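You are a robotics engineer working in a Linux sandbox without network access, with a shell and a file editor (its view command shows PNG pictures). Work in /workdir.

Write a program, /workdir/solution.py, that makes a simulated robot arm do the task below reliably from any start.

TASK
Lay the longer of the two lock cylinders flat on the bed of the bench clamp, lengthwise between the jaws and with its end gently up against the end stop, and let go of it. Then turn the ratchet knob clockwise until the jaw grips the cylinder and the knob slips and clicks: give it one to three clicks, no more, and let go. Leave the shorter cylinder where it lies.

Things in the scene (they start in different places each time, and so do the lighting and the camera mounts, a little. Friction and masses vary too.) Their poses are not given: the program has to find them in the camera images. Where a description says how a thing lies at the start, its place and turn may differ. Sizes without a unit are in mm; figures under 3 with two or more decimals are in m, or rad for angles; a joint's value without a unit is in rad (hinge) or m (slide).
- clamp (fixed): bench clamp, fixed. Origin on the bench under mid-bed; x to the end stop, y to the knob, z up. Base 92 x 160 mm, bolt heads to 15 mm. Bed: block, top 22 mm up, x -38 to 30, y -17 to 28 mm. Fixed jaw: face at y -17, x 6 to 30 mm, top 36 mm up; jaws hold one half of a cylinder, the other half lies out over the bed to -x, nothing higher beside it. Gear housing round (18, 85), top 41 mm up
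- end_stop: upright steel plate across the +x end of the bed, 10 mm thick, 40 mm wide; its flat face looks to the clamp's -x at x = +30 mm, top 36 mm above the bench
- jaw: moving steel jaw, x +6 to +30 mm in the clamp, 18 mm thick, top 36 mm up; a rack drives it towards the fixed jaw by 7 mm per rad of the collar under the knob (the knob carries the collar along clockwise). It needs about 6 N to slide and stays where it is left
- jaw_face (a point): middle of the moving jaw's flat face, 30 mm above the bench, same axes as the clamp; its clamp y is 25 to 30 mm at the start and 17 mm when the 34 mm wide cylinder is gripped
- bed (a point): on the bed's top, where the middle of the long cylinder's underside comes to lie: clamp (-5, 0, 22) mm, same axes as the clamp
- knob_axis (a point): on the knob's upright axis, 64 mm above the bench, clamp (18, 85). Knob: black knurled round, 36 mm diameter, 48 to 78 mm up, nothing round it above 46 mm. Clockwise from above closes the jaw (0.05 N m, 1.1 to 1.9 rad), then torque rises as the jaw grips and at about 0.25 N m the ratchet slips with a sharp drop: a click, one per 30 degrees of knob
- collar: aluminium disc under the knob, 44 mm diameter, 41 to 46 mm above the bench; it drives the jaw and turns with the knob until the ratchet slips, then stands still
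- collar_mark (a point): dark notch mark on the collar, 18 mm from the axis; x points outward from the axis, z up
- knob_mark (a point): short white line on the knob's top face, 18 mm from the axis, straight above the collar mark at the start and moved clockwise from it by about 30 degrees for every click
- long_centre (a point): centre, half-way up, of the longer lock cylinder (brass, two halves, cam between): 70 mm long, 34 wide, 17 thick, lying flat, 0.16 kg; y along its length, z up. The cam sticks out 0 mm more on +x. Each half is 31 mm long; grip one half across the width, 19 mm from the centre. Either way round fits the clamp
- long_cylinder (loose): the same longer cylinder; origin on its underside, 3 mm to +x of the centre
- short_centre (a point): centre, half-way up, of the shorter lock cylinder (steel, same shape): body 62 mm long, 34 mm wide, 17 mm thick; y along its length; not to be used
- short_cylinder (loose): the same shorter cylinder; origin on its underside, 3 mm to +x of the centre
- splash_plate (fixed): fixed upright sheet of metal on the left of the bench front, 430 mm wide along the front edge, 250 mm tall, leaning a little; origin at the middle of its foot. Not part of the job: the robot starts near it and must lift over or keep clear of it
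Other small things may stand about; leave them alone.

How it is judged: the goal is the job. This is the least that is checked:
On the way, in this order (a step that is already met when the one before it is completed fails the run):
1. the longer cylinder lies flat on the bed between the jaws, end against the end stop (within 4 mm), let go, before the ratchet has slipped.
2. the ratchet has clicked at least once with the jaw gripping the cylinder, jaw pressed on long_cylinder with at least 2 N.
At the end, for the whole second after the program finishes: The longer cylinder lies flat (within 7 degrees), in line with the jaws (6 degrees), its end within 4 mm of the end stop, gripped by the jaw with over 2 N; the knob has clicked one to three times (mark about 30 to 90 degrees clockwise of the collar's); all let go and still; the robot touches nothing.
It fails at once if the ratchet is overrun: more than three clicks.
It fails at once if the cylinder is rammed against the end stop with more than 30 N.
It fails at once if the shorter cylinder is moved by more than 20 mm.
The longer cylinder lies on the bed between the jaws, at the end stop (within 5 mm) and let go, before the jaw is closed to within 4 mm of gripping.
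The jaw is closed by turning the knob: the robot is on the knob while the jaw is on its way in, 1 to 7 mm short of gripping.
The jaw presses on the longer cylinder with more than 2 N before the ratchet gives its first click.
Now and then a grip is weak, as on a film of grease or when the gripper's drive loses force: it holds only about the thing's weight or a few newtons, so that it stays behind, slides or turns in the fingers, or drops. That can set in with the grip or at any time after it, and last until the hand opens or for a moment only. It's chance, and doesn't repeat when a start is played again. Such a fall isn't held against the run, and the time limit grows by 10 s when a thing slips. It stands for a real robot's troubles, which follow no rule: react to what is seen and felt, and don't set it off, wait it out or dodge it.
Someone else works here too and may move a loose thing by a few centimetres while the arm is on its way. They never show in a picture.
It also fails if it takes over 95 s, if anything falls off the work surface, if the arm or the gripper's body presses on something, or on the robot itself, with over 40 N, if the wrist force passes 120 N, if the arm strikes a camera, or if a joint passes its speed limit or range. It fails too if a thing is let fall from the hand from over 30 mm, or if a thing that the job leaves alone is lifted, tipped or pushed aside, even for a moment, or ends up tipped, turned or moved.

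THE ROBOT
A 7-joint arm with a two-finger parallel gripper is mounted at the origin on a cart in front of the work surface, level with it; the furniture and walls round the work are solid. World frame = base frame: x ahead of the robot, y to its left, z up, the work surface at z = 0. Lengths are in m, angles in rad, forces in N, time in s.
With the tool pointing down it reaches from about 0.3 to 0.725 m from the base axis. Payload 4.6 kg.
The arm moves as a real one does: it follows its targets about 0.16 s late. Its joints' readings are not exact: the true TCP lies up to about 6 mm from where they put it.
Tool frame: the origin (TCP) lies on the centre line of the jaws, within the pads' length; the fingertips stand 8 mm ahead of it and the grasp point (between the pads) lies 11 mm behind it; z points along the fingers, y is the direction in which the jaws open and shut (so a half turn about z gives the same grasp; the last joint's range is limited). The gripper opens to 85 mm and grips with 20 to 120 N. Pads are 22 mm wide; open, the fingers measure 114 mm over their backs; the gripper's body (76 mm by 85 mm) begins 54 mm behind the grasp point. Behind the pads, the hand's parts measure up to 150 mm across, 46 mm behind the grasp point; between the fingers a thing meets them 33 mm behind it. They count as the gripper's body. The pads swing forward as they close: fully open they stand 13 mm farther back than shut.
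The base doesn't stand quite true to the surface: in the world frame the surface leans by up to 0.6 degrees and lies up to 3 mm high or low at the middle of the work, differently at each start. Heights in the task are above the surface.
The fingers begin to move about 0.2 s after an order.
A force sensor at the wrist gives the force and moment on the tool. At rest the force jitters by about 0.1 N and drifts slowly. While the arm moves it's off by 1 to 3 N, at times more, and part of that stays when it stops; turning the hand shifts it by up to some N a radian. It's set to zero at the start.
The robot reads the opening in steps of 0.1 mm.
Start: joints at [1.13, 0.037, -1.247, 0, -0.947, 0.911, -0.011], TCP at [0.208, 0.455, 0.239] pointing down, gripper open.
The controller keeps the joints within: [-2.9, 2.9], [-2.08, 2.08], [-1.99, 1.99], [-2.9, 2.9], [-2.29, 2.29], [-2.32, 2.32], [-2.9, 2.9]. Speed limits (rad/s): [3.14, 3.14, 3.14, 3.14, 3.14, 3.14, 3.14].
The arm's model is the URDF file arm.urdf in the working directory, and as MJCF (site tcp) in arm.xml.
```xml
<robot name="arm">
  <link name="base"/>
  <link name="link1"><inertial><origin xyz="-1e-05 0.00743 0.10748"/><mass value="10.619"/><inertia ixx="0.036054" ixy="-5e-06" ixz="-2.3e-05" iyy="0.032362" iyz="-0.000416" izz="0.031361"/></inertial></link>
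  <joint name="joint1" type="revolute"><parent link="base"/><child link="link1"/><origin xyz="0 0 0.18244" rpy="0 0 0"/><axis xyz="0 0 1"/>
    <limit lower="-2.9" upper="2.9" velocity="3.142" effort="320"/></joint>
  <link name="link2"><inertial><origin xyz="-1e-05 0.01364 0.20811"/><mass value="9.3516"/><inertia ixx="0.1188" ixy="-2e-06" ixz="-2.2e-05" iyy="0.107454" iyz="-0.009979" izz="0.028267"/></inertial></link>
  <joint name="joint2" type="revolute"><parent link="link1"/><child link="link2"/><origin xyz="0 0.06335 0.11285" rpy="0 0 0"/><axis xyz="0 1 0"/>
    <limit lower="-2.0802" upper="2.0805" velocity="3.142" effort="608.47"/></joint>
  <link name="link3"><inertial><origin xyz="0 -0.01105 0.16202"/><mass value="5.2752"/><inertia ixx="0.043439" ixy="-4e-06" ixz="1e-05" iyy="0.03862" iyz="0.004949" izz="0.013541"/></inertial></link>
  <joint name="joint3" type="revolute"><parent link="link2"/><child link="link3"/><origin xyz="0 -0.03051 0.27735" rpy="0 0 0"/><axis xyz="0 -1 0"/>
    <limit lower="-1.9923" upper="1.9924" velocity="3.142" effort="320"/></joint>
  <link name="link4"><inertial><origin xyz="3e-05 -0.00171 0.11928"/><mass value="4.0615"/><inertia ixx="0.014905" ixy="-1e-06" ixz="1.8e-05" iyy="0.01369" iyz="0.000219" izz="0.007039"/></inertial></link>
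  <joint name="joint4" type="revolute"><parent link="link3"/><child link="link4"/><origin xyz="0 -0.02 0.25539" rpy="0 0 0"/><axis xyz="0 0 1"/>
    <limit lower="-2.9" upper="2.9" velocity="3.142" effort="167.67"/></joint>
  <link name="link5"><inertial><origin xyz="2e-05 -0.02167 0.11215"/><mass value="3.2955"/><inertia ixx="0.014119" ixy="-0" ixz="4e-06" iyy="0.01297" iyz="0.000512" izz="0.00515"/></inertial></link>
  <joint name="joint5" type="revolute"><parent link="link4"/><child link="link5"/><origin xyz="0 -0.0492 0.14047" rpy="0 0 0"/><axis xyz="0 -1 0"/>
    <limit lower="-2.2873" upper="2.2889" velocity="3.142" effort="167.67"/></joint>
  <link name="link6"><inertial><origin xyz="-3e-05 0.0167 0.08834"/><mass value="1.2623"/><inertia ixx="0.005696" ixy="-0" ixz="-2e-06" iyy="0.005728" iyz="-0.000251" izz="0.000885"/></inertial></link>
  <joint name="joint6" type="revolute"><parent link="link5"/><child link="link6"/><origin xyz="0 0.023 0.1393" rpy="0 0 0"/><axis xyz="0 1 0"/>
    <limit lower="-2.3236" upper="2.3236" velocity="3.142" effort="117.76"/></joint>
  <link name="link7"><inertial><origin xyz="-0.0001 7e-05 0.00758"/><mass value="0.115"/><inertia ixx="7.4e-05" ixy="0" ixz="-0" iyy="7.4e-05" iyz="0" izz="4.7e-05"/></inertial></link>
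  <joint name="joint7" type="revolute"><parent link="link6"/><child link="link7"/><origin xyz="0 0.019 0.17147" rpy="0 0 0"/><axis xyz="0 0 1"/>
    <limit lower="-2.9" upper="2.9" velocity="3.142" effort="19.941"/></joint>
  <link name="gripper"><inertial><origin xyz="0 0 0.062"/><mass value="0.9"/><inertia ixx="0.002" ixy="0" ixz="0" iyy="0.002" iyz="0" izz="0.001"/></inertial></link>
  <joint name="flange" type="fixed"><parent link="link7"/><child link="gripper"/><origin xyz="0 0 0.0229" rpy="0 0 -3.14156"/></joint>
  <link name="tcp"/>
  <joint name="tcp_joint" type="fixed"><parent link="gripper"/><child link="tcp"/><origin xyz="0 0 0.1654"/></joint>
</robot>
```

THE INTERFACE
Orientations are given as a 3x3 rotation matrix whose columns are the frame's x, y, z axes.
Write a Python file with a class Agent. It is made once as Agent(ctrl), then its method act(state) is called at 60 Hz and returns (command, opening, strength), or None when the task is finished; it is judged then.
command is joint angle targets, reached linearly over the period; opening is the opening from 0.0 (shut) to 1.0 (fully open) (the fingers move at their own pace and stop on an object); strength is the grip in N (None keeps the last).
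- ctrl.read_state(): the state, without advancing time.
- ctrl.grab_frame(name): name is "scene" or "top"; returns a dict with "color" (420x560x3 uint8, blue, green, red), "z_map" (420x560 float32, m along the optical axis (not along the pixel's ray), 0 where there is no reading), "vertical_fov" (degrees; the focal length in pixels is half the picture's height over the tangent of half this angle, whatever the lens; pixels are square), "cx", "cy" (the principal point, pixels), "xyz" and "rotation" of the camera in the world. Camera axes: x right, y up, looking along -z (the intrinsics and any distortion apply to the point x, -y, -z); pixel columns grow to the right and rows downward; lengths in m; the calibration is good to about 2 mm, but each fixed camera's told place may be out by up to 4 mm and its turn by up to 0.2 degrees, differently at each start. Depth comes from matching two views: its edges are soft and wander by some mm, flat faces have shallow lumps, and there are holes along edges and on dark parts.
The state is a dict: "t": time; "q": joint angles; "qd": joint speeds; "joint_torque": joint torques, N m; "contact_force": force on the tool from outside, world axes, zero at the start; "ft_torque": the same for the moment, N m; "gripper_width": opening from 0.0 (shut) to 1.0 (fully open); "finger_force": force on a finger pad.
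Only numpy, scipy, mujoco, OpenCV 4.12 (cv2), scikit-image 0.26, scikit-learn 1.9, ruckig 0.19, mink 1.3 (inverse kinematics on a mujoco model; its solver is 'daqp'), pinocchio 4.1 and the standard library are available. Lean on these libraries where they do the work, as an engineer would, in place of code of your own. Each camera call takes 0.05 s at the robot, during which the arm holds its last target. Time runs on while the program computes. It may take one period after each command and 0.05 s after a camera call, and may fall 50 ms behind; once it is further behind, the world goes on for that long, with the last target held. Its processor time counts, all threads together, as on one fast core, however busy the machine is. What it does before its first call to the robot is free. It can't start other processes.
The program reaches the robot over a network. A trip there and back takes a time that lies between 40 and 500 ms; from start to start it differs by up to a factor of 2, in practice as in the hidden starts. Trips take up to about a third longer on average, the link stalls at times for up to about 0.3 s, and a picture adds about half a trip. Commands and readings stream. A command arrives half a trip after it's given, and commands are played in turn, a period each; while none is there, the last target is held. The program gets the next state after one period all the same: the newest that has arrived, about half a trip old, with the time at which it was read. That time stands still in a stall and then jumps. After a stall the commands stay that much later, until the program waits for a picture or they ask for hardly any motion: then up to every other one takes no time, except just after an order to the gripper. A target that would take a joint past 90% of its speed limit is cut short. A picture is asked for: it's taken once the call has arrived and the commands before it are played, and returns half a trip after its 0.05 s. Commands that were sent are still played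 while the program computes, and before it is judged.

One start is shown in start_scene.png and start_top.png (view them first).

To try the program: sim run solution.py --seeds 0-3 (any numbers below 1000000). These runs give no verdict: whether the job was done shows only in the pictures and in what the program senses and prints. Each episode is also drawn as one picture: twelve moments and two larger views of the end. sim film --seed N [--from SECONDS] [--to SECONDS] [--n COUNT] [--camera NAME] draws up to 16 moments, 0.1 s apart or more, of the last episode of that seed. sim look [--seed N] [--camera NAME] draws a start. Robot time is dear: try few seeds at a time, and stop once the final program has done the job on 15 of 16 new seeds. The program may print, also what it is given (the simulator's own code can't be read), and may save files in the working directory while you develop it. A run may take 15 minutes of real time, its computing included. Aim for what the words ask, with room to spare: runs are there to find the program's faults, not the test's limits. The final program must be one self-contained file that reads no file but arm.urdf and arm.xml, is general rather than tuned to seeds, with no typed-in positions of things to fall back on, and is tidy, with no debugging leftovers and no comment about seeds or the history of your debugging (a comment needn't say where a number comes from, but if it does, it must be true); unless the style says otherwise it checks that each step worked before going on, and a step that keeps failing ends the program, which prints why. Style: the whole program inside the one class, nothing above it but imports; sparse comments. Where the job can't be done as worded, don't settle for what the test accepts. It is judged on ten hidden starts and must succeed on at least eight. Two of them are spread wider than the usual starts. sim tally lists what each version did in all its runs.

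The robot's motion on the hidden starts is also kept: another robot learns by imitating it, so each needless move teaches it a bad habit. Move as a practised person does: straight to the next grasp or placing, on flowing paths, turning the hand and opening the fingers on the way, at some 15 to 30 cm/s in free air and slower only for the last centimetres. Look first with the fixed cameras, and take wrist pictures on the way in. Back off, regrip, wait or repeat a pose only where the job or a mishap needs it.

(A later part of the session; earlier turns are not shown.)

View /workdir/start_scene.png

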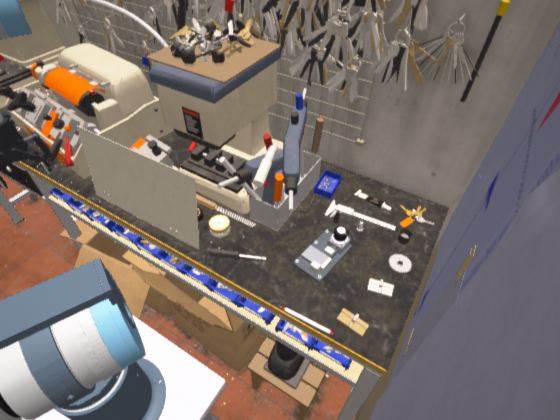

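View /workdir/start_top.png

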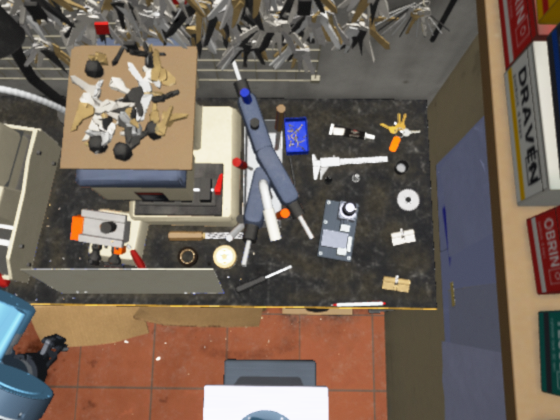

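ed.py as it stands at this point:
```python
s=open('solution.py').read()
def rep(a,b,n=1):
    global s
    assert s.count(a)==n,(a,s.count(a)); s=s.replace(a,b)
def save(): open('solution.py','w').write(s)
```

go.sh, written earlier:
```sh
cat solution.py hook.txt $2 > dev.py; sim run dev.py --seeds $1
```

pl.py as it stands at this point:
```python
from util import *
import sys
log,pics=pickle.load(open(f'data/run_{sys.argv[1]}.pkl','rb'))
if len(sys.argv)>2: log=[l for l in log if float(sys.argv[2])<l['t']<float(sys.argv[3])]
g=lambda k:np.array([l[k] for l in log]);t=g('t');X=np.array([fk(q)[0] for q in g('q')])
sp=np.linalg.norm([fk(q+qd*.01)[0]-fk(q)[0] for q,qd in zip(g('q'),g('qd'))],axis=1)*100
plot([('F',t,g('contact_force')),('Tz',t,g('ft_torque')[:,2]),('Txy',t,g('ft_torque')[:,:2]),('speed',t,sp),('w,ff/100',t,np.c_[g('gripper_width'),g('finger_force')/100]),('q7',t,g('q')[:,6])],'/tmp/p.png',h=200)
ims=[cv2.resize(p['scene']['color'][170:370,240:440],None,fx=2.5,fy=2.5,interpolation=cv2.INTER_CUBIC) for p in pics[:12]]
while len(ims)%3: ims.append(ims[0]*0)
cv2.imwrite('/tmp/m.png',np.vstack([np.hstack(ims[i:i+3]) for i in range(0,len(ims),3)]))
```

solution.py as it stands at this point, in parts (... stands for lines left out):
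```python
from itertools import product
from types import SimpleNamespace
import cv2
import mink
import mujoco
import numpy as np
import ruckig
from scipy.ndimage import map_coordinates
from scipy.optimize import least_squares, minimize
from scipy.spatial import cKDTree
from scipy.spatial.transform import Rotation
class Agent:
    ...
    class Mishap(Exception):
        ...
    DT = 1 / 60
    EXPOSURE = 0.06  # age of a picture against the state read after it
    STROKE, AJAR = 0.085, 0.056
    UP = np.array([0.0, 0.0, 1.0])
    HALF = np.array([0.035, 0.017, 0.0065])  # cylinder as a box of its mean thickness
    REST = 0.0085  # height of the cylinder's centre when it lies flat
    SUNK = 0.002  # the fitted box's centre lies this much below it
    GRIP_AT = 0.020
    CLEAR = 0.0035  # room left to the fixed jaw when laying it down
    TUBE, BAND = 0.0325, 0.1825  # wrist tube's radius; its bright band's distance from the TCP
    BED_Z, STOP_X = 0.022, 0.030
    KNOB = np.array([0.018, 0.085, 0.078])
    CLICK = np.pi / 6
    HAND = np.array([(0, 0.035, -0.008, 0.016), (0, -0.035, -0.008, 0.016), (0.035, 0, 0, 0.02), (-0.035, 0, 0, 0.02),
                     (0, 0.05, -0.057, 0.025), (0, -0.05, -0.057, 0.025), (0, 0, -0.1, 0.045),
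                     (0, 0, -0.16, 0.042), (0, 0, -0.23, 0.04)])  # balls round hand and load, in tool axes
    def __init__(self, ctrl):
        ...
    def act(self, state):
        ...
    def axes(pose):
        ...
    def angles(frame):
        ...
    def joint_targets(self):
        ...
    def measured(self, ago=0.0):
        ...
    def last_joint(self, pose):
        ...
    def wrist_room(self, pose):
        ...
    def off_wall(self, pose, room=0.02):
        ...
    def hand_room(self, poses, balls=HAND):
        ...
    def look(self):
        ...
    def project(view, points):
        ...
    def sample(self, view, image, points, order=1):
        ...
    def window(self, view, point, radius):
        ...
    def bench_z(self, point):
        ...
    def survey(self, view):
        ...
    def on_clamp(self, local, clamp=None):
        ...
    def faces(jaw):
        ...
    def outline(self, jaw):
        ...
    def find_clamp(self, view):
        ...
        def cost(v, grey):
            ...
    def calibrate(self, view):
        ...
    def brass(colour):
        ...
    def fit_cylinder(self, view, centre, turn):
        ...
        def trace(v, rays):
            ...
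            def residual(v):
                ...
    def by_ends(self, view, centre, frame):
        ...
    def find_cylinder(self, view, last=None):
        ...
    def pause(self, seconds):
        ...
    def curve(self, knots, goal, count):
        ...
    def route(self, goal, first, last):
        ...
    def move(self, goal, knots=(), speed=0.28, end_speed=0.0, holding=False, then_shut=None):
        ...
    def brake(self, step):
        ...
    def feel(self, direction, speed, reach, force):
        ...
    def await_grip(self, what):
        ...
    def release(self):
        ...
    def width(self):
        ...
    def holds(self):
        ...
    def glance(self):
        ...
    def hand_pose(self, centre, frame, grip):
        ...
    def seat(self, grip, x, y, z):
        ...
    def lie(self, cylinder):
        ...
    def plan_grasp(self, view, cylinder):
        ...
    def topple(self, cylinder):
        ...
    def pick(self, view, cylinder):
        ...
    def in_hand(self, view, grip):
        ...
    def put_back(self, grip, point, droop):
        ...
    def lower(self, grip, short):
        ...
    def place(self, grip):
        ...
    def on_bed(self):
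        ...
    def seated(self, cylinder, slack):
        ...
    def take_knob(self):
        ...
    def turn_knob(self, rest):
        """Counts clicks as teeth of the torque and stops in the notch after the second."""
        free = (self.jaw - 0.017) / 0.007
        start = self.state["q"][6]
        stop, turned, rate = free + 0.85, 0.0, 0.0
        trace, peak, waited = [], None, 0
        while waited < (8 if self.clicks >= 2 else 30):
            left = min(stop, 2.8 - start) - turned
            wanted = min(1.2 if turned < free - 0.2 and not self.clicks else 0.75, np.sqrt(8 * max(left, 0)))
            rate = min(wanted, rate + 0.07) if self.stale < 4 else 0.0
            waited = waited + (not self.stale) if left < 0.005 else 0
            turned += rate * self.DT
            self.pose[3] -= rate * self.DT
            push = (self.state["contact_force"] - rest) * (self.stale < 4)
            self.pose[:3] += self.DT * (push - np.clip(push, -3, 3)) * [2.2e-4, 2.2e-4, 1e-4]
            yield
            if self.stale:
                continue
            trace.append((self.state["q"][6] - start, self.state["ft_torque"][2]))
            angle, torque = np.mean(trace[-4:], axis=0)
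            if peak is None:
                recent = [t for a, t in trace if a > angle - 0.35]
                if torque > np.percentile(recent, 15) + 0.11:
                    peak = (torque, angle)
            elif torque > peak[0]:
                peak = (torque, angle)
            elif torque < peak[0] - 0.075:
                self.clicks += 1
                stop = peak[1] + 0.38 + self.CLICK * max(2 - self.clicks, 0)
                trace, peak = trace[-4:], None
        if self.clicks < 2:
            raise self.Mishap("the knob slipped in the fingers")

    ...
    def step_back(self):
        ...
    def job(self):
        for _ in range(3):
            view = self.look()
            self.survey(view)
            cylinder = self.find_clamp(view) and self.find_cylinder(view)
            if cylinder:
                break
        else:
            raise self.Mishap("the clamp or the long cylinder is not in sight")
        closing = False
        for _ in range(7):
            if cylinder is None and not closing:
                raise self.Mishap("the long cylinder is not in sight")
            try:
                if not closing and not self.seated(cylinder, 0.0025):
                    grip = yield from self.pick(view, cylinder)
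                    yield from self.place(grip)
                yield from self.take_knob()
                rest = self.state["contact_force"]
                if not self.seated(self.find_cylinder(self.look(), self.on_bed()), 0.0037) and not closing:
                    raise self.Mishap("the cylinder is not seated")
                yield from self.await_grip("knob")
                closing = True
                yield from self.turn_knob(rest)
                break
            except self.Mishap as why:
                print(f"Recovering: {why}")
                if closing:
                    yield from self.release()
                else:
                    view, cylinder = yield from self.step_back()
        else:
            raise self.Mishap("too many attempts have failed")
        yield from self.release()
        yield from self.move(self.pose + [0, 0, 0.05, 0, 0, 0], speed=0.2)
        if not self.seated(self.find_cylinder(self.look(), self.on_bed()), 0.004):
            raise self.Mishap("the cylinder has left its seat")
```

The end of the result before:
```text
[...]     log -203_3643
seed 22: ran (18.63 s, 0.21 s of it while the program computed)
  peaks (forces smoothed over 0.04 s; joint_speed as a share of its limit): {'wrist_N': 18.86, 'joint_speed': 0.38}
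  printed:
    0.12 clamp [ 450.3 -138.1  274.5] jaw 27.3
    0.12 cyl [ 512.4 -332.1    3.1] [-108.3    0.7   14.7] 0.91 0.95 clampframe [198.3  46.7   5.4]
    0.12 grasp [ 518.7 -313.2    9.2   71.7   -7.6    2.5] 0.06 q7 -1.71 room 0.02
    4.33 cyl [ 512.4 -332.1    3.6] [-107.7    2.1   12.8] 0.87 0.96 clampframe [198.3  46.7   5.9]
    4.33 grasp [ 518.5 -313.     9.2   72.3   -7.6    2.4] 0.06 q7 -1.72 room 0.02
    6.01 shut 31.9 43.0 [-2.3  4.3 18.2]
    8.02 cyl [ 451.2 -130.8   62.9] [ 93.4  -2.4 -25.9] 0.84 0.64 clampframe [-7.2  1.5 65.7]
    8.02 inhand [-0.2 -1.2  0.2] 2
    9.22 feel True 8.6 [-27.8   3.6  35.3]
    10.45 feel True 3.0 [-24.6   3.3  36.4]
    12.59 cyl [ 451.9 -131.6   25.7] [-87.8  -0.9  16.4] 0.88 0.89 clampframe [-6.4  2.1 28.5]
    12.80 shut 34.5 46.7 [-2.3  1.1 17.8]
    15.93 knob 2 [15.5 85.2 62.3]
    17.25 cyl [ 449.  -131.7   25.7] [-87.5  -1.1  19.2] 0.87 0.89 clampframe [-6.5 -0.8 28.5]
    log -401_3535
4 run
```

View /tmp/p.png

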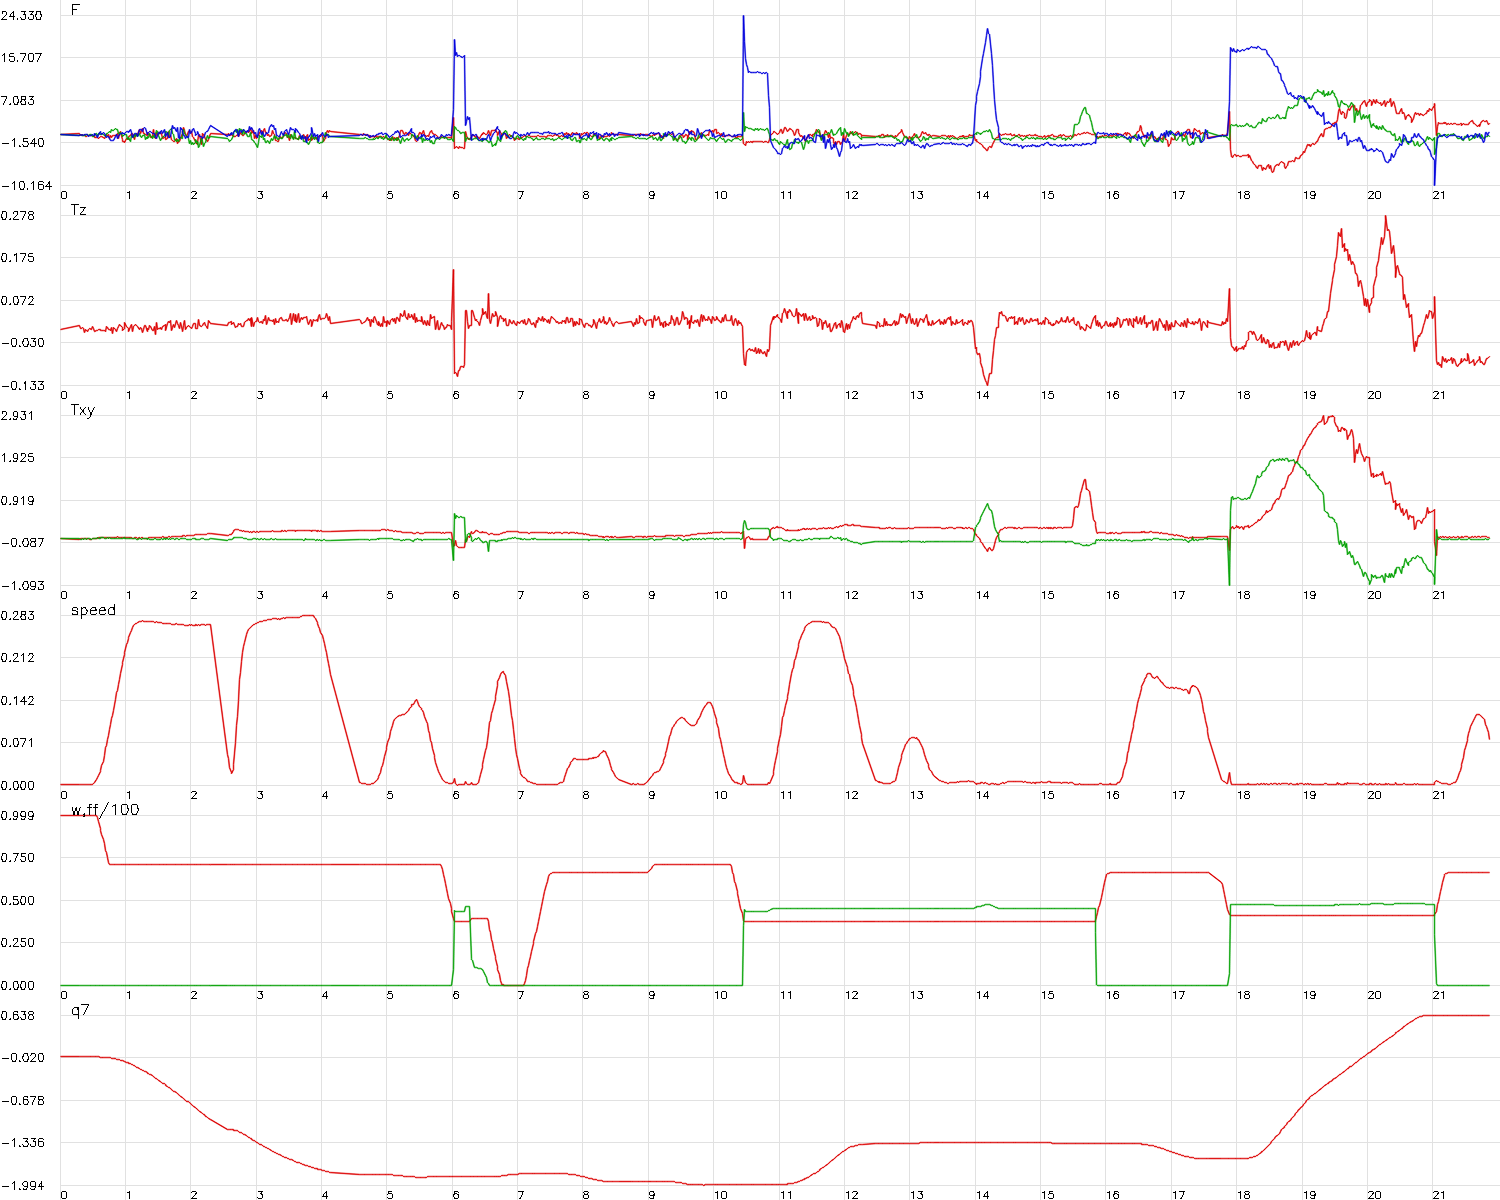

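```bash
cd /workdir; python - <<'E'
from ed import *
rep('''        start = self.state["q"][6]
''','''        start, axis = self.state["q"][6], -self.axes(self.pose)[:, 2]
''')
rep('self.state["ft_torque"][2]))','self.state["ft_torque"] @ axis))')
rep('''            raise self.Mishap("the cylinder has left its seat")
''','''            raise self.Mishap("the cylinder has left its seat")
        print(f"Done: the cylinder is clamped at the end stop after {self.clicks} clicks")
''')
save()
E
sim run solution.py --seeds 100-107
```

```text
seed 100: ran (18.2 s, 0.14 s of it while the program computed)
  peaks (forces smoothed over 0.04 s; joint_speed as a share of its limit): {'wrist_N': 18.35, 'joint_speed': 0.38}
  printed:
    Done: the cylinder is clamped at the end stop after 2 clicks
seed 101: ran (18.79 s, 0.17 s of it while the program computed)
  peaks (forces smoothed over 0.04 s; joint_speed as a share of its limit): {'wrist_N': 18.39, 'joint_speed': 0.38}
  printed:
    Done: the cylinder is clamped at the end stop after 2 clicks
seed 102: ran (17.76 s, 0.2 s of it while the program computed)
  peaks (forces smoothed over 0.04 s; joint_speed as a share of its limit): {'wrist_N': 21.46, 'joint_speed': 0.38}; upsets: ['long_cylinder was moved 26 mm at 2.8 s']
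  printed:
    Done: the cylinder is clamped at the end stop after 2 clicks
seed 103: ran (18.17 s, 0.19 s of it while the program computed)
  peaks (forces smoothed over 0.04 s; joint_speed as a share of its limit): {'wrist_N': 18.44, 'joint_speed': 0.38}; upsets: ['long_cylinder was moved 18 mm at 3.4 s']
  printed:
    Done: the cylinder is clamped at the end stop after 2 clicks
seed 104: ran (19.32 s, 0.12 s of it while the program computed)
  peaks (forces smoothed over 0.04 s; joint_speed as a share of its limit): {'wrist_N': 18.28, 'joint_speed': 0.38}
  printed:
    Done: the cylinder is clamped at the end stop after 2 clicks
seed 105: ran (18.1 s, 0.17 s of it while the program computed)
  peaks (forces smoothed over 0.04 s; joint_speed as a share of its limit): {'wrist_N': 21.1, 'joint_speed': 0.38}; upsets: ['long_cylinder was moved 29 mm at 3.2 s']
  printed:
    Done: the cylinder is clamped at the end stop after 2 clicks
seed 106: ran (18.35 s, 0.15 s of it while the program computed)
  peaks (forces smoothed over 0.04 s; joint_speed as a share of its limit): {'wrist_N': 15.82, 'joint_speed': 0.38}
  printed:
    Done: the cylinder is clamped at the end stop after 2 clicks
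seed 107: ran (17.27 s, 0.12 s of it while the program computed)
  peaks (forces smoothed over 0.04 s; joint_speed as a share of its limit): {'wrist_N': 23.0, 'joint_speed': 0.38}
  printed:
    Done: the cylinder is clamped at the end stop after 2 clicks
seed 100 drawn, picture: /workdir/pics/film_39_100.png
seed 101 drawn, picture: /workdir/pics/film_39_101.png
seed 102 drawn, picture: /workdir/pics/film_39_102.png
seed 103 drawn, picture: /workdir/pics/film_39_103.png
seed 104 drawn, picture: /workdir/pics/film_39_104.png
seed 105 drawn, picture: /workdir/pics/film_39_105.png
seed 106 drawn, picture: /workdir/pics/film_39_106.png
seed 107 drawn, picture: /workdir/pics/film_39_107.png
8 run
```

```bash
cd /workdir; sim run solution.py --seeds 108-115 | grep -v drawn; python - <<'E'
import cv2,glob,numpy as np
ims=[]
for s in range(100,116):
    im=cv2.imread(sorted(glob.glob(f'pics/film_*_{s}.png'))[-1]);c=cv2.resize(im[675+205:675+365,600+270:600+460],None,fx=2.5,fy=2.5,interpolation=cv2.INTER_CUBIC);cv2.putText(c,str(s),(5,20),0,.7,(0,255,255),2);ims.append(c)
cv2.imwrite('/tmp/m.png',np.vstack([np.hstack(ims[i:i+4]) for i in range(0,16,4)]))
E
sim tally | tail -8; sed -n 272,460p solution.py
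```

View /tmp/m.png

```text
seed 108: ran (18.54 s, 0.14 s of it while the program computed)
  peaks (forces smoothed over 0.04 s; joint_speed as a share of its limit): {'wrist_N': 18.48, 'joint_speed': 0.38}
  printed:
    Done: the cylinder is clamped at the end stop after 2 clicks
seed 109: ran (18.4 s, 0.14 s of it while the program computed)
  peaks (forces smoothed over 0.04 s; joint_speed as a share of its limit): {'wrist_N': 23.64, 'joint_speed': 0.38}
  printed:
    Done: the cylinder is clamped at the end stop after 2 clicks
seed 110: ran (19.62 s, 0.14 s of it while the program computed)
  peaks (forces smoothed over 0.04 s; joint_speed as a share of its limit): {'wrist_N': 25.22, 'joint_speed': 0.38}
  printed:
    Done: the cylinder is clamped at the end stop after 2 clicks
seed 111: ran (18.68 s, 0.13 s of it while the program computed)
  peaks (forces smoothed over 0.04 s; joint_speed as a share of its limit): {'wrist_N': 18.28, 'joint_speed': 0.38}
  printed:
    Done: the cylinder is clamped at the end stop after 2 clicks
seed 112: ran (18.84 s, 0.13 s of it while the program computed)
  peaks (forces smoothed over 0.04 s; joint_speed as a share of its limit): {'wrist_N': 21.06, 'joint_speed': 0.38}
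  printed:
    Done: the cylinder is clamped at the end stop after 2 clicks
seed 113: ran (18.62 s, 0.12 s of it while the program computed)
  peaks (forces smoothed over 0.04 s; joint_speed as a share of its limit): {'wrist_N': 18.18, 'joint_speed': 0.38}
  printed:
    Done: the cylinder is clamped at the end stop after 2 clicks
seed 114: ran (18.25 s, 0.15 s of it while the program computed)
  peaks (forces smoothed over 0.04 s; joint_speed as a share of its limit): {'wrist_N': 18.18, 'joint_speed': 0.38}
  printed:
    Done: the cylinder is clamped at the end stop after 2 clicks
seed 115: ran (18.48 s, 0.16 s of it while the program computed)
  peaks (forces smoothed over 0.04 s; joint_speed as a share of its limit): {'wrist_N': 17.85, 'joint_speed': 0.38}
  printed:
    Done: the cylinder is clamped at the end stop after 2 clicks
8 run
version 13, dev.py: 1 runs, on seeds 16; peak wrist force 16 N, highest fall 0 mm, largest shift of a thing to be left alone 0 mm
version 14, dev.py: 1 runs, on seeds 17; peak wrist force 18 N, highest fall 32 mm, largest shift of a thing to be left alone 0 mm
version 15, dev.py: 1 runs, on seeds 15; peak wrist force 24 N, highest fall 0 mm, largest shift of a thing to be left alone 0 mm
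version 16, dev.py: 1 runs, on seeds 10; peak wrist force 28 N, highest fall 8 mm, largest shift of a thing to be left alone 0 mm
version 17, dev.py: 1 runs, on seeds 2; peak wrist force 4 N, highest fall 0 mm, largest shift of a thing to be left alone 0 mm
version 18, dev.py: 1 runs, on seeds 18; peak wrist force 20 N, highest fall 0 mm, largest shift of a thing to be left alone 0 mm
version 19, dev.py: 4 runs, on seeds 19-22; peak wrist force 22 N, highest fall 0 mm, largest shift of a thing to be left alone 0 mm
version 20, solution.py as it stands: 16 runs, on seeds 100-115; peak wrist force 25 N, highest fall 0 mm, largest shift of a thing to be left alone 0 mm
        self.offset += shift
        self.pose[:3] += shift
        self.calibrated = True
        return True

    @staticmethod
    def brass(colour):
        blue, green, red = np.moveaxis(colour, -1, 0)
        chroma = (red + green) / 2 - blue
        return chroma, (chroma > 0.2 * (green + 30)) & (green > 95) & (green > 0.68 * red)

    def fit_cylinder(self, view, centre, turn):
        """Fits a box to the brass outline and depth. Axes: along, across, through."""
        patch = self.window(view, centre, 0.055)
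        (chroma, sure), depth = self.brass(view.colour[patch]), view.depth[patch]
        rays = self.rays[patch].astype(float)
        if not 40 < sure.sum() < 0.7 * sure.size:
            return None
        ground = np.median(chroma[~sure])
        brass = np.clip(((chroma - ground) / (np.median(chroma[sure]) - ground) - 0.15) / 0.6, 0, 1)
        brass *= cv2.dilate(sure.astype("u1"), np.ones((3, 3)))
        core = (cv2.erode(brass, np.ones((3, 3))) > 0.6) & (depth > 0)

        def trace(v, rays):
            frame = turn @ cv2.Rodrigues(v[3:] / 30)[0]
            eye, ray = (view.eye - centre - v[:3] / 1000) @ frame, rays @ frame
            mid, half = -eye / ray, self.HALF / np.abs(ray)
            near, far = (mid - half).max(-1), (mid + half).min(-1)
            return near, 0.5 + 0.5 * np.tanh((far - near) / 0.005), eye[0] + near * ray[..., 0], frame

        v = np.zeros(6)
        for _ in range(2):
            near, cover, along, _ = trace(v, rays)
            hidden = cv2.dilate(((depth > 0) & (depth < near - 0.012) & (cover > 0.02)).astype("u1"), np.ones((3, 3)))
            used = ((hidden == 0) & (depth > 0) | (brass > 0.5)) & (np.abs(along) > 0.006)
            used &= cv2.dilate((cover > 0.5).astype("u1"), np.ones((9, 9))) > 0
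            visible = (cover * used).sum() / max((cover * (np.abs(along) > 0.006)).sum(), 1)
            if used.sum() < 40:
                return None
            seen, colour, deep, ranges = rays[used], brass[used], core[used], depth[used & core]

            def residual(v):
                near, cover = trace(v, seen)[:2]
                return np.r_[cover - colour, (near[deep] - ranges) / 0.008, 0.03 * v]

            v = least_squares(residual, v, loss="soft_l1", f_scale=0.4, ftol=3e-3, max_nfev=12).x
        near, cover, _, frame = trace(v, seen)
        match = np.minimum(cover, colour)
        match[deep] *= np.exp(-((near[deep] - ranges) / 0.008) ** 2)
        frame = frame * ([1, -1, -1] if frame[2, 2] < 0 else 1)
        return SimpleNamespace(centre=self.by_ends(view, centre + v[:3] / 1000, frame), turn=frame, visible=visible,
                               score=match.sum() / max(np.maximum(cover, colour).sum(), 60))

    def by_ends(self, view, centre, frame):
        """Slides the centre lengthwise to suit those ends of the upper face that are in plain view."""
        along, across, through = frame.T
        face = centre + self.HALF[2] * through * np.sign(through @ (view.eye - centre))
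        beyond, shifts = np.linspace(-0.008, 0.008, 81), []
        for end in (1, -1):
            points = face + end * (self.HALF[0] + beyond[:, None, None]) * along + np.outer([-8, -4, 0, 4, 8], across) / 1000
            chroma = self.brass(np.stack([self.sample(view, view.colour[..., k], points) for k in range(3)], -1))[0].mean(1)
            depth = self.sample(view, view.depth, points, 0)
            hidden = (depth > 0) & (depth < self.project(view, points)[1] - 0.01)
            inner, outer = chroma[:10].mean(), chroma[-10:].mean()
            if hidden.mean() < 0.05 and inner > outer + 30:
                shifts.append(end * beyond[np.sum(chroma > (inner + outer) / 2) - 1])
        return centre + (np.mean(shifts) if shifts else 0) * along

    def find_cylinder(self, view, last=None):
        best = last and self.fit_cylinder(view, last.centre, last.turn)
        if best and best.score > 0.75 and np.linalg.norm(best.centre - last.centre) < 0.008:
            return best
        height = view.points[..., 2] - self.bench_z(view.points)
        mask = self.brass(view.colour)[1] & (view.depth > 0) & (height > 0.004) & (height < 0.13)
        mask &= np.hypot(view.points[..., 0], view.points[..., 1]) < 0.8
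        mask &= view.points[..., 1] < self.clamp[1] + 0.16  # the open bench ends just left of the clamp
        mask = cv2.morphologyEx(mask.astype("u1"), cv2.MORPH_OPEN, np.ones((3, 3)))
        count, labels, stats, _ = cv2.connectedComponentsWithStats(cv2.dilate(mask, np.ones((5, 5))))
        fits = [best]
        for k in range(1, count):
            if not 120 < stats[k, 4] < 1500:
                continue
            points = view.points[(labels == k) & (mask > 0)].astype(float)
            spread, frame = np.linalg.eigh(np.cov(points.T))
            if not (0.004 < np.sqrt(spread[1]) < 0.016 and np.sqrt(spread[2]) < 0.03):
                continue
            along, through = frame[:, 2], frame[:, 0] * np.sign(frame[:, 0] @ (view.eye - points[0]))
            frame = np.c_[along, np.cross(through, along), through]
            for turn in [frame] + ([frame[:, [1, 0, 2]] * [1, -1, 1]] if spread[2] < 2.5 * spread[1] else []):
                fits.append(self.fit_cylinder(view, points.mean(0) - 0.005 * through, turn))
        return max((f for f in fits if f and f.score > 0.6), key=lambda f: f.score, default=None)

    # Motion

    def pause(self, seconds):
        for _ in range(round(seconds / self.DT)):
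            yield

    def curve(self, knots, goal, count):
        """Poses along a Bezier curve from here to the goal, the hand turning on the way."""
        t = np.linspace(0, 1, count)[:, None, None]
        points = np.array([self.pose[:3], *knots, goal[:3]])[None]
        while points.shape[1] > 1:
            points = (1 - t) * points[:, :-1] + t * points[:, 1:]
        t = np.clip(t[:, 0] / 0.85, 0, 1)
        return np.c_[points[:, 0], self.pose[3:] + t * t * (3 - 2 * t) * (goal[3:] - self.pose[3:])]

    def route(self, goal, first, last):
        """Knots of the least detour, upward or toward the base, that keeps the hand clear."""
        first, last = self.pose[:3] + first, goal[:3] + last
        middle = (first + last) / 2
        inward = -np.r_[middle[:2], 0] / np.hypot(*middle[:2])
        options = []
        for lift, bow in sorted(product((0, 0.03, 0.06, 0.12, 0.2), (0, 0.08, 0.16)), key=lambda d: np.hypot(*d)):
            knots = [first + lift / 2 * self.UP, middle + lift * self.UP + bow * inward, last + lift / 2 * self.UP]
            path = self.curve(knots, goal, 24)
            if bow and np.hypot(path[:, 0], path[:, 1]).min() < 0.29:
                continue
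            room = self.hand_room(path)
            lack = (np.minimum(room[0], room[-1]) - room).max()
            if lack < 0.004:
                return knots
            options.append((lack + 0.03 * np.hypot(lift, bow), knots))
        return min(options, key=lambda option: option[0])[1]

    def move(self, goal, knots=(), speed=0.28, end_speed=0.0, holding=False, then_shut=None):
        path = self.curve(knots, goal, 400)
        path = self.off_wall(path, min(*self.wrist_room(path[[0, -1]]), 0.015))
        length = np.r_[0, np.cumsum(np.linalg.norm(np.diff(path, axis=0) * [1, 1, 1, 0.14, 0.5, 0.5], axis=1))]
        wish, timing = ruckig.InputParameter(1), ruckig.Trajectory(1)
        wish.target_position, wish.target_velocity = [max(length[-1], 0.001)], [end_speed]
        wish.max_velocity, wish.max_acceleration, wish.max_jerk = [speed], [0.6], [3.0]
        ruckig.Ruckig(1).calculate(wish, timing)
        loads = [np.linalg.norm(self.state["contact_force"])]
        for t in np.arange(self.DT, timing.duration + self.DT, self.DT):
            done = timing.at_time(min(t, timing.duration))[0][0]
            last, self.pose = self.pose, np.array([np.interp(done, length, column) for column in path.T])
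            if then_shut and t > timing.duration - 0.12:
                self.gap, self.strength = 0.0, then_shut
            yield
            loads.append(np.linalg.norm(self.state["contact_force"]))
            if min(loads[-2:]) > min(loads) + 14:
                self.pose[:3] = self.measured()[0]
                raise self.Mishap("the hand met something on its way")
            if holding and not self.holds():
                yield from self.brake(self.pose - last)
                raise self.Mishap("the cylinder slipped out of the fingers")

    def brake(self, step):
        step[2] = max(step[2], 0)
        for share in np.linspace(1, 0, 14):
            self.pose = self.pose + share * step
            yield

    def feel(self, direction, speed, reach, force):
        """Creeps until the held cylinder meets something; False if it has not within the reach."""
        loads = []
        start = self.pose[:3].copy()
        while (self.measured()[0] - start) @ direction < reach:
            if self.stale < 3:
                self.pose[:3] += direction * speed * self.DT
            yield
            if not self.holds():
                raise self.Mishap("the cylinder slipped out of the fingers")
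            loads.append(-self.state["contact_force"] @ direction)
            if loads[-1] > 12 or (len(loads) > 5 and min(loads[-2:]) - np.median(loads[:-2][:20]) > force):
                self.pose[:3] -= direction * ((self.pose[:3] - self.measured()[0]) @ direction + 0.0004)
                return True
        return False

    def await_grip(self, what):
        widths = []
        for _ in range(150):
            yield
            if not self.stale:
                widths.append(self.width())
            if len(widths) > 3 and np.ptp(widths[-4:]) < 0.0004 and (self.state["finger_force"] > 5 or widths[-1] < 0.04):
                break
        if not self.holds():
            raise self.Mishap(f"the fingers missed the {what}")

    def release(self):
        self.gap = self.AJAR
        for _ in range(150):
            yield
            if self.width() > 0.04 and self.state["finger_force"] < 1:
                return
        raise self.Mishap("the fingers do not open")
```

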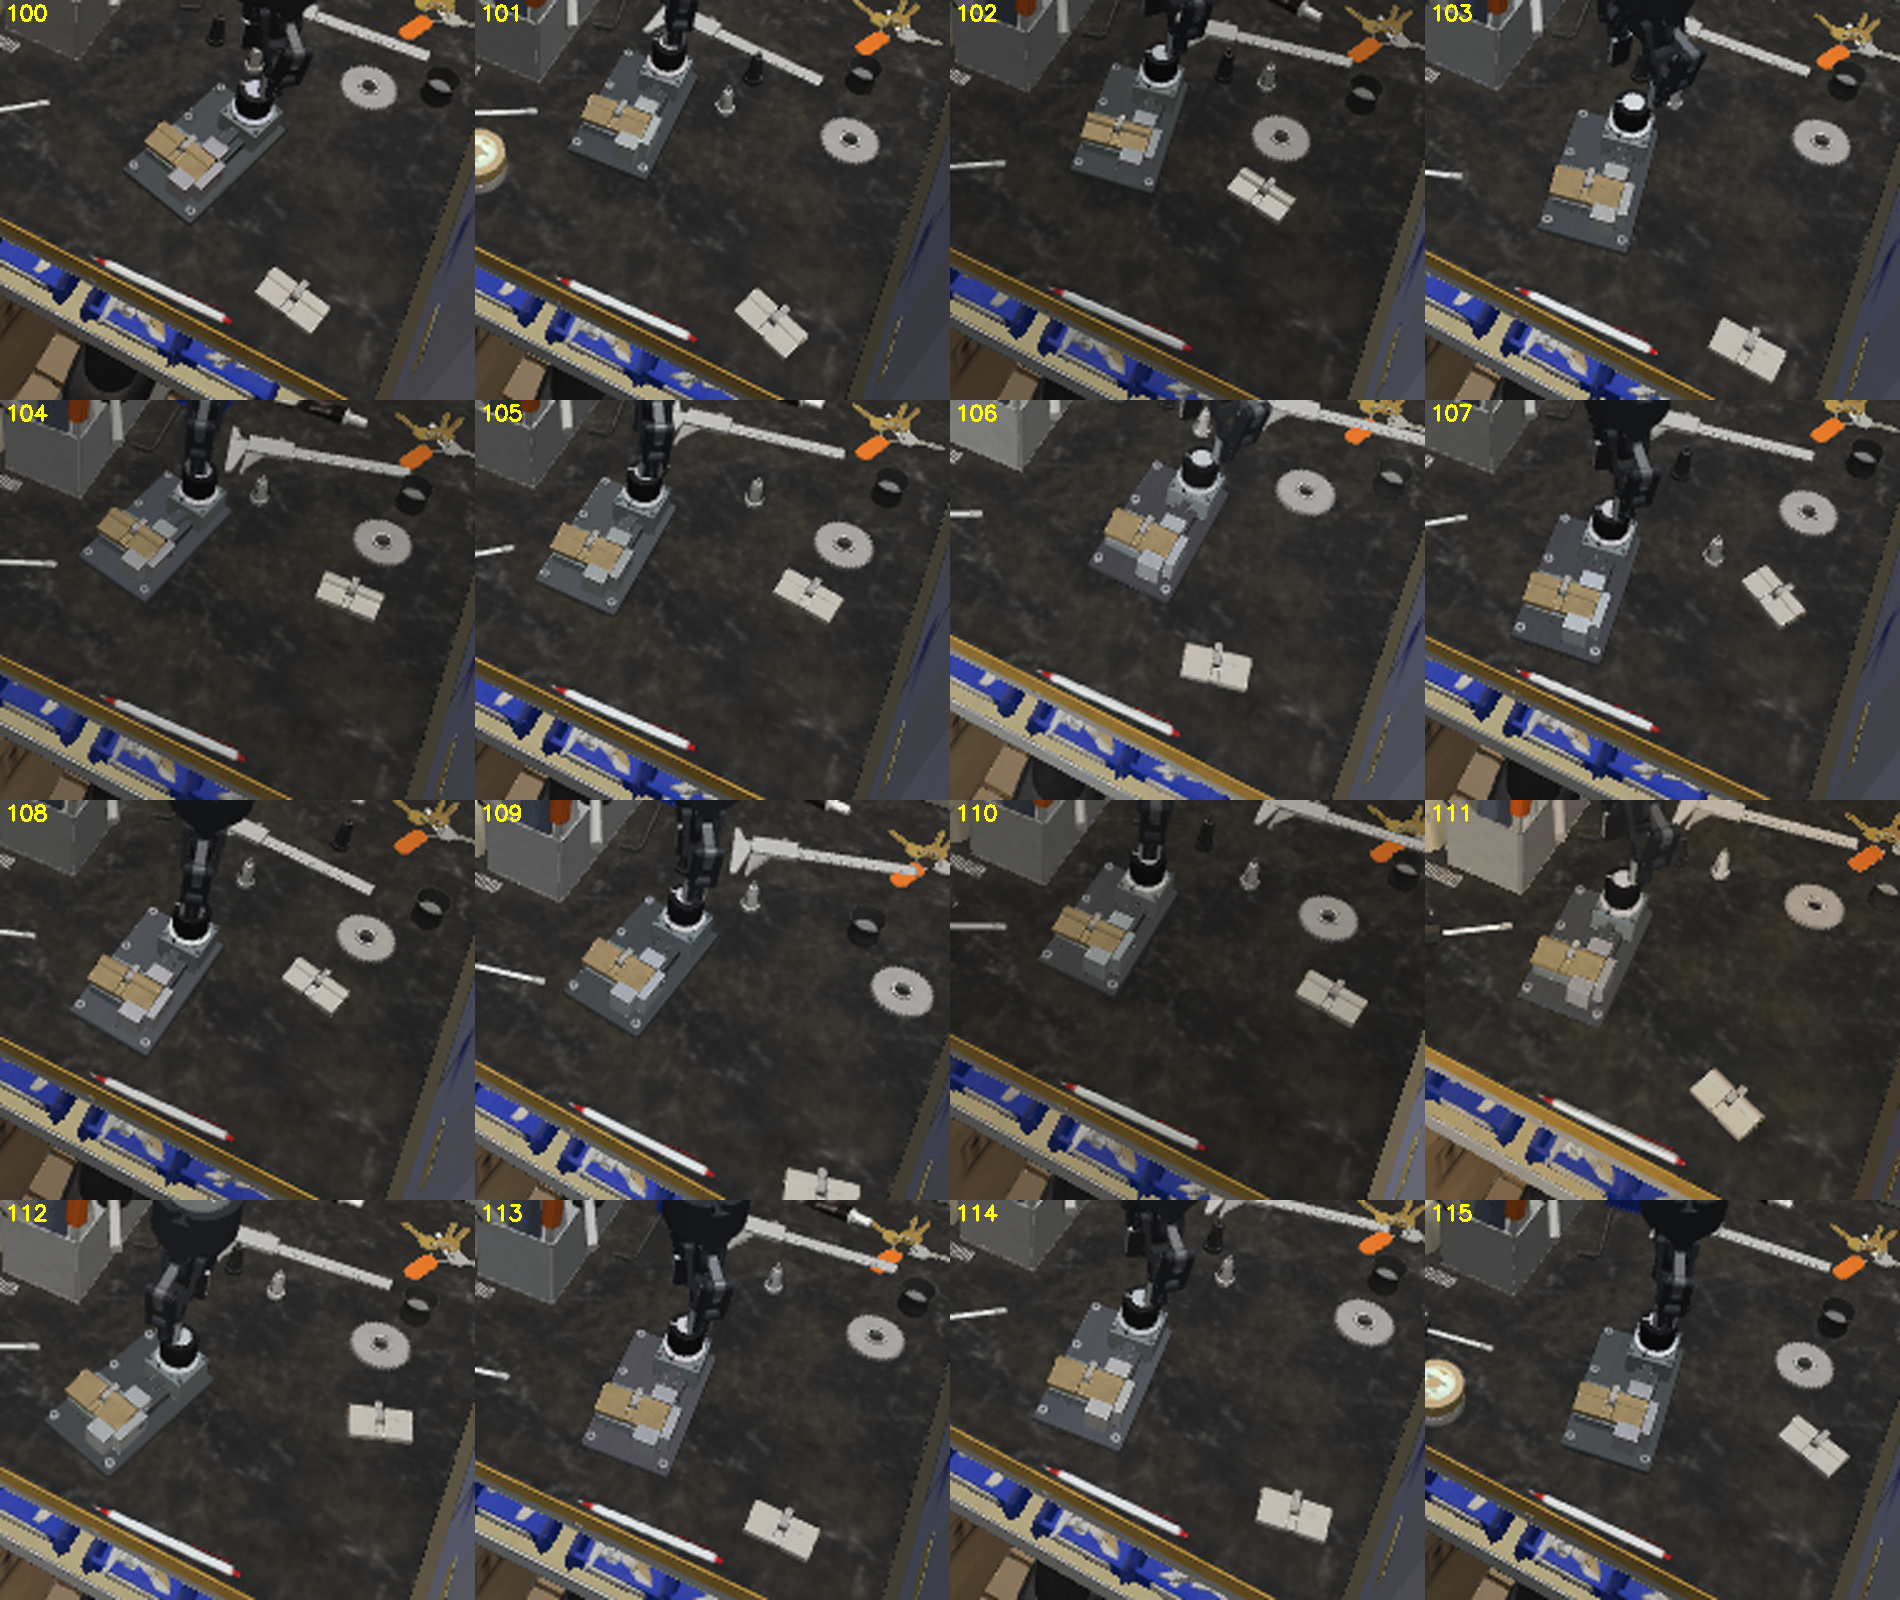

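```bash
cd /workdir; sim tally; mkdir -p /tmp/scratch; mv au.py audit.txt cap.py dev.py ed.py exp1.py f?.txt fault.txt go.sh hook.txt mkf.py off.py pl.py util.py vt.py vt2.py data __pycache__ /tmp/scratch/; ls
```

```text
versions 1-8: 17 runs
version 9, dev.py: 1 runs, on seeds 12; peak wrist force 30 N, highest fall 0 mm, largest shift of a thing to be left alone 0 mm
version 10, dev.py: 1 runs, on seeds 13; peak wrist force 33 N, highest fall 12 mm, largest shift of a thing to be left alone 0 mm
version 11, dev.py: 1 runs, on seeds 14; peak wrist force 18 N, highest fall 0 mm, largest shift of a thing to be left alone 0 mm
version 12, dev.py: 1 runs, on seeds 15; peak wrist force 22 N, highest fall 0 mm, largest shift of a thing to be left alone 0 mm
version 13, dev.py: 1 runs, on seeds 16; peak wrist force 16 N, highest fall 0 mm, largest shift of a thing to be left alone 0 mm
version 14, dev.py: 1 runs, on seeds 17; peak wrist force 18 N, highest fall 32 mm, largest shift of a thing to be left alone 0 mm
version 15, dev.py: 1 runs, on seeds 15; peak wrist force 24 N, highest fall 0 mm, largest shift of a thing to be left alone 0 mm
version 16, dev.py: 1 runs, on seeds 10; peak wrist force 28 N, highest fall 8 mm, largest shift of a thing to be left alone 0 mm
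version 17, dev.py: 1 runs, on seeds 2; peak wrist force 4 N, highest fall 0 mm, largest shift of a thing to be left alone 0 mm
version 18, dev.py: 1 runs, on seeds 18; peak wrist force 20 N, highest fall 0 mm, largest shift of a thing to be left alone 0 mm
version 19, dev.py: 4 runs, on seeds 19-22; peak wrist force 22 N, highest fall 0 mm, largest shift of a thing to be left alone 0 mm
version 20, solution.py as it stands: 16 runs, on seeds 100-115; peak wrist force 25 N, highest fall 0 mm, largest shift of a thing to be left alone 0 mm
arm.urdf
arm.xml
pics
solution.py
start_scene.png
start_top.png
mv: cannot stat '__pycache__': No such file or directory
```

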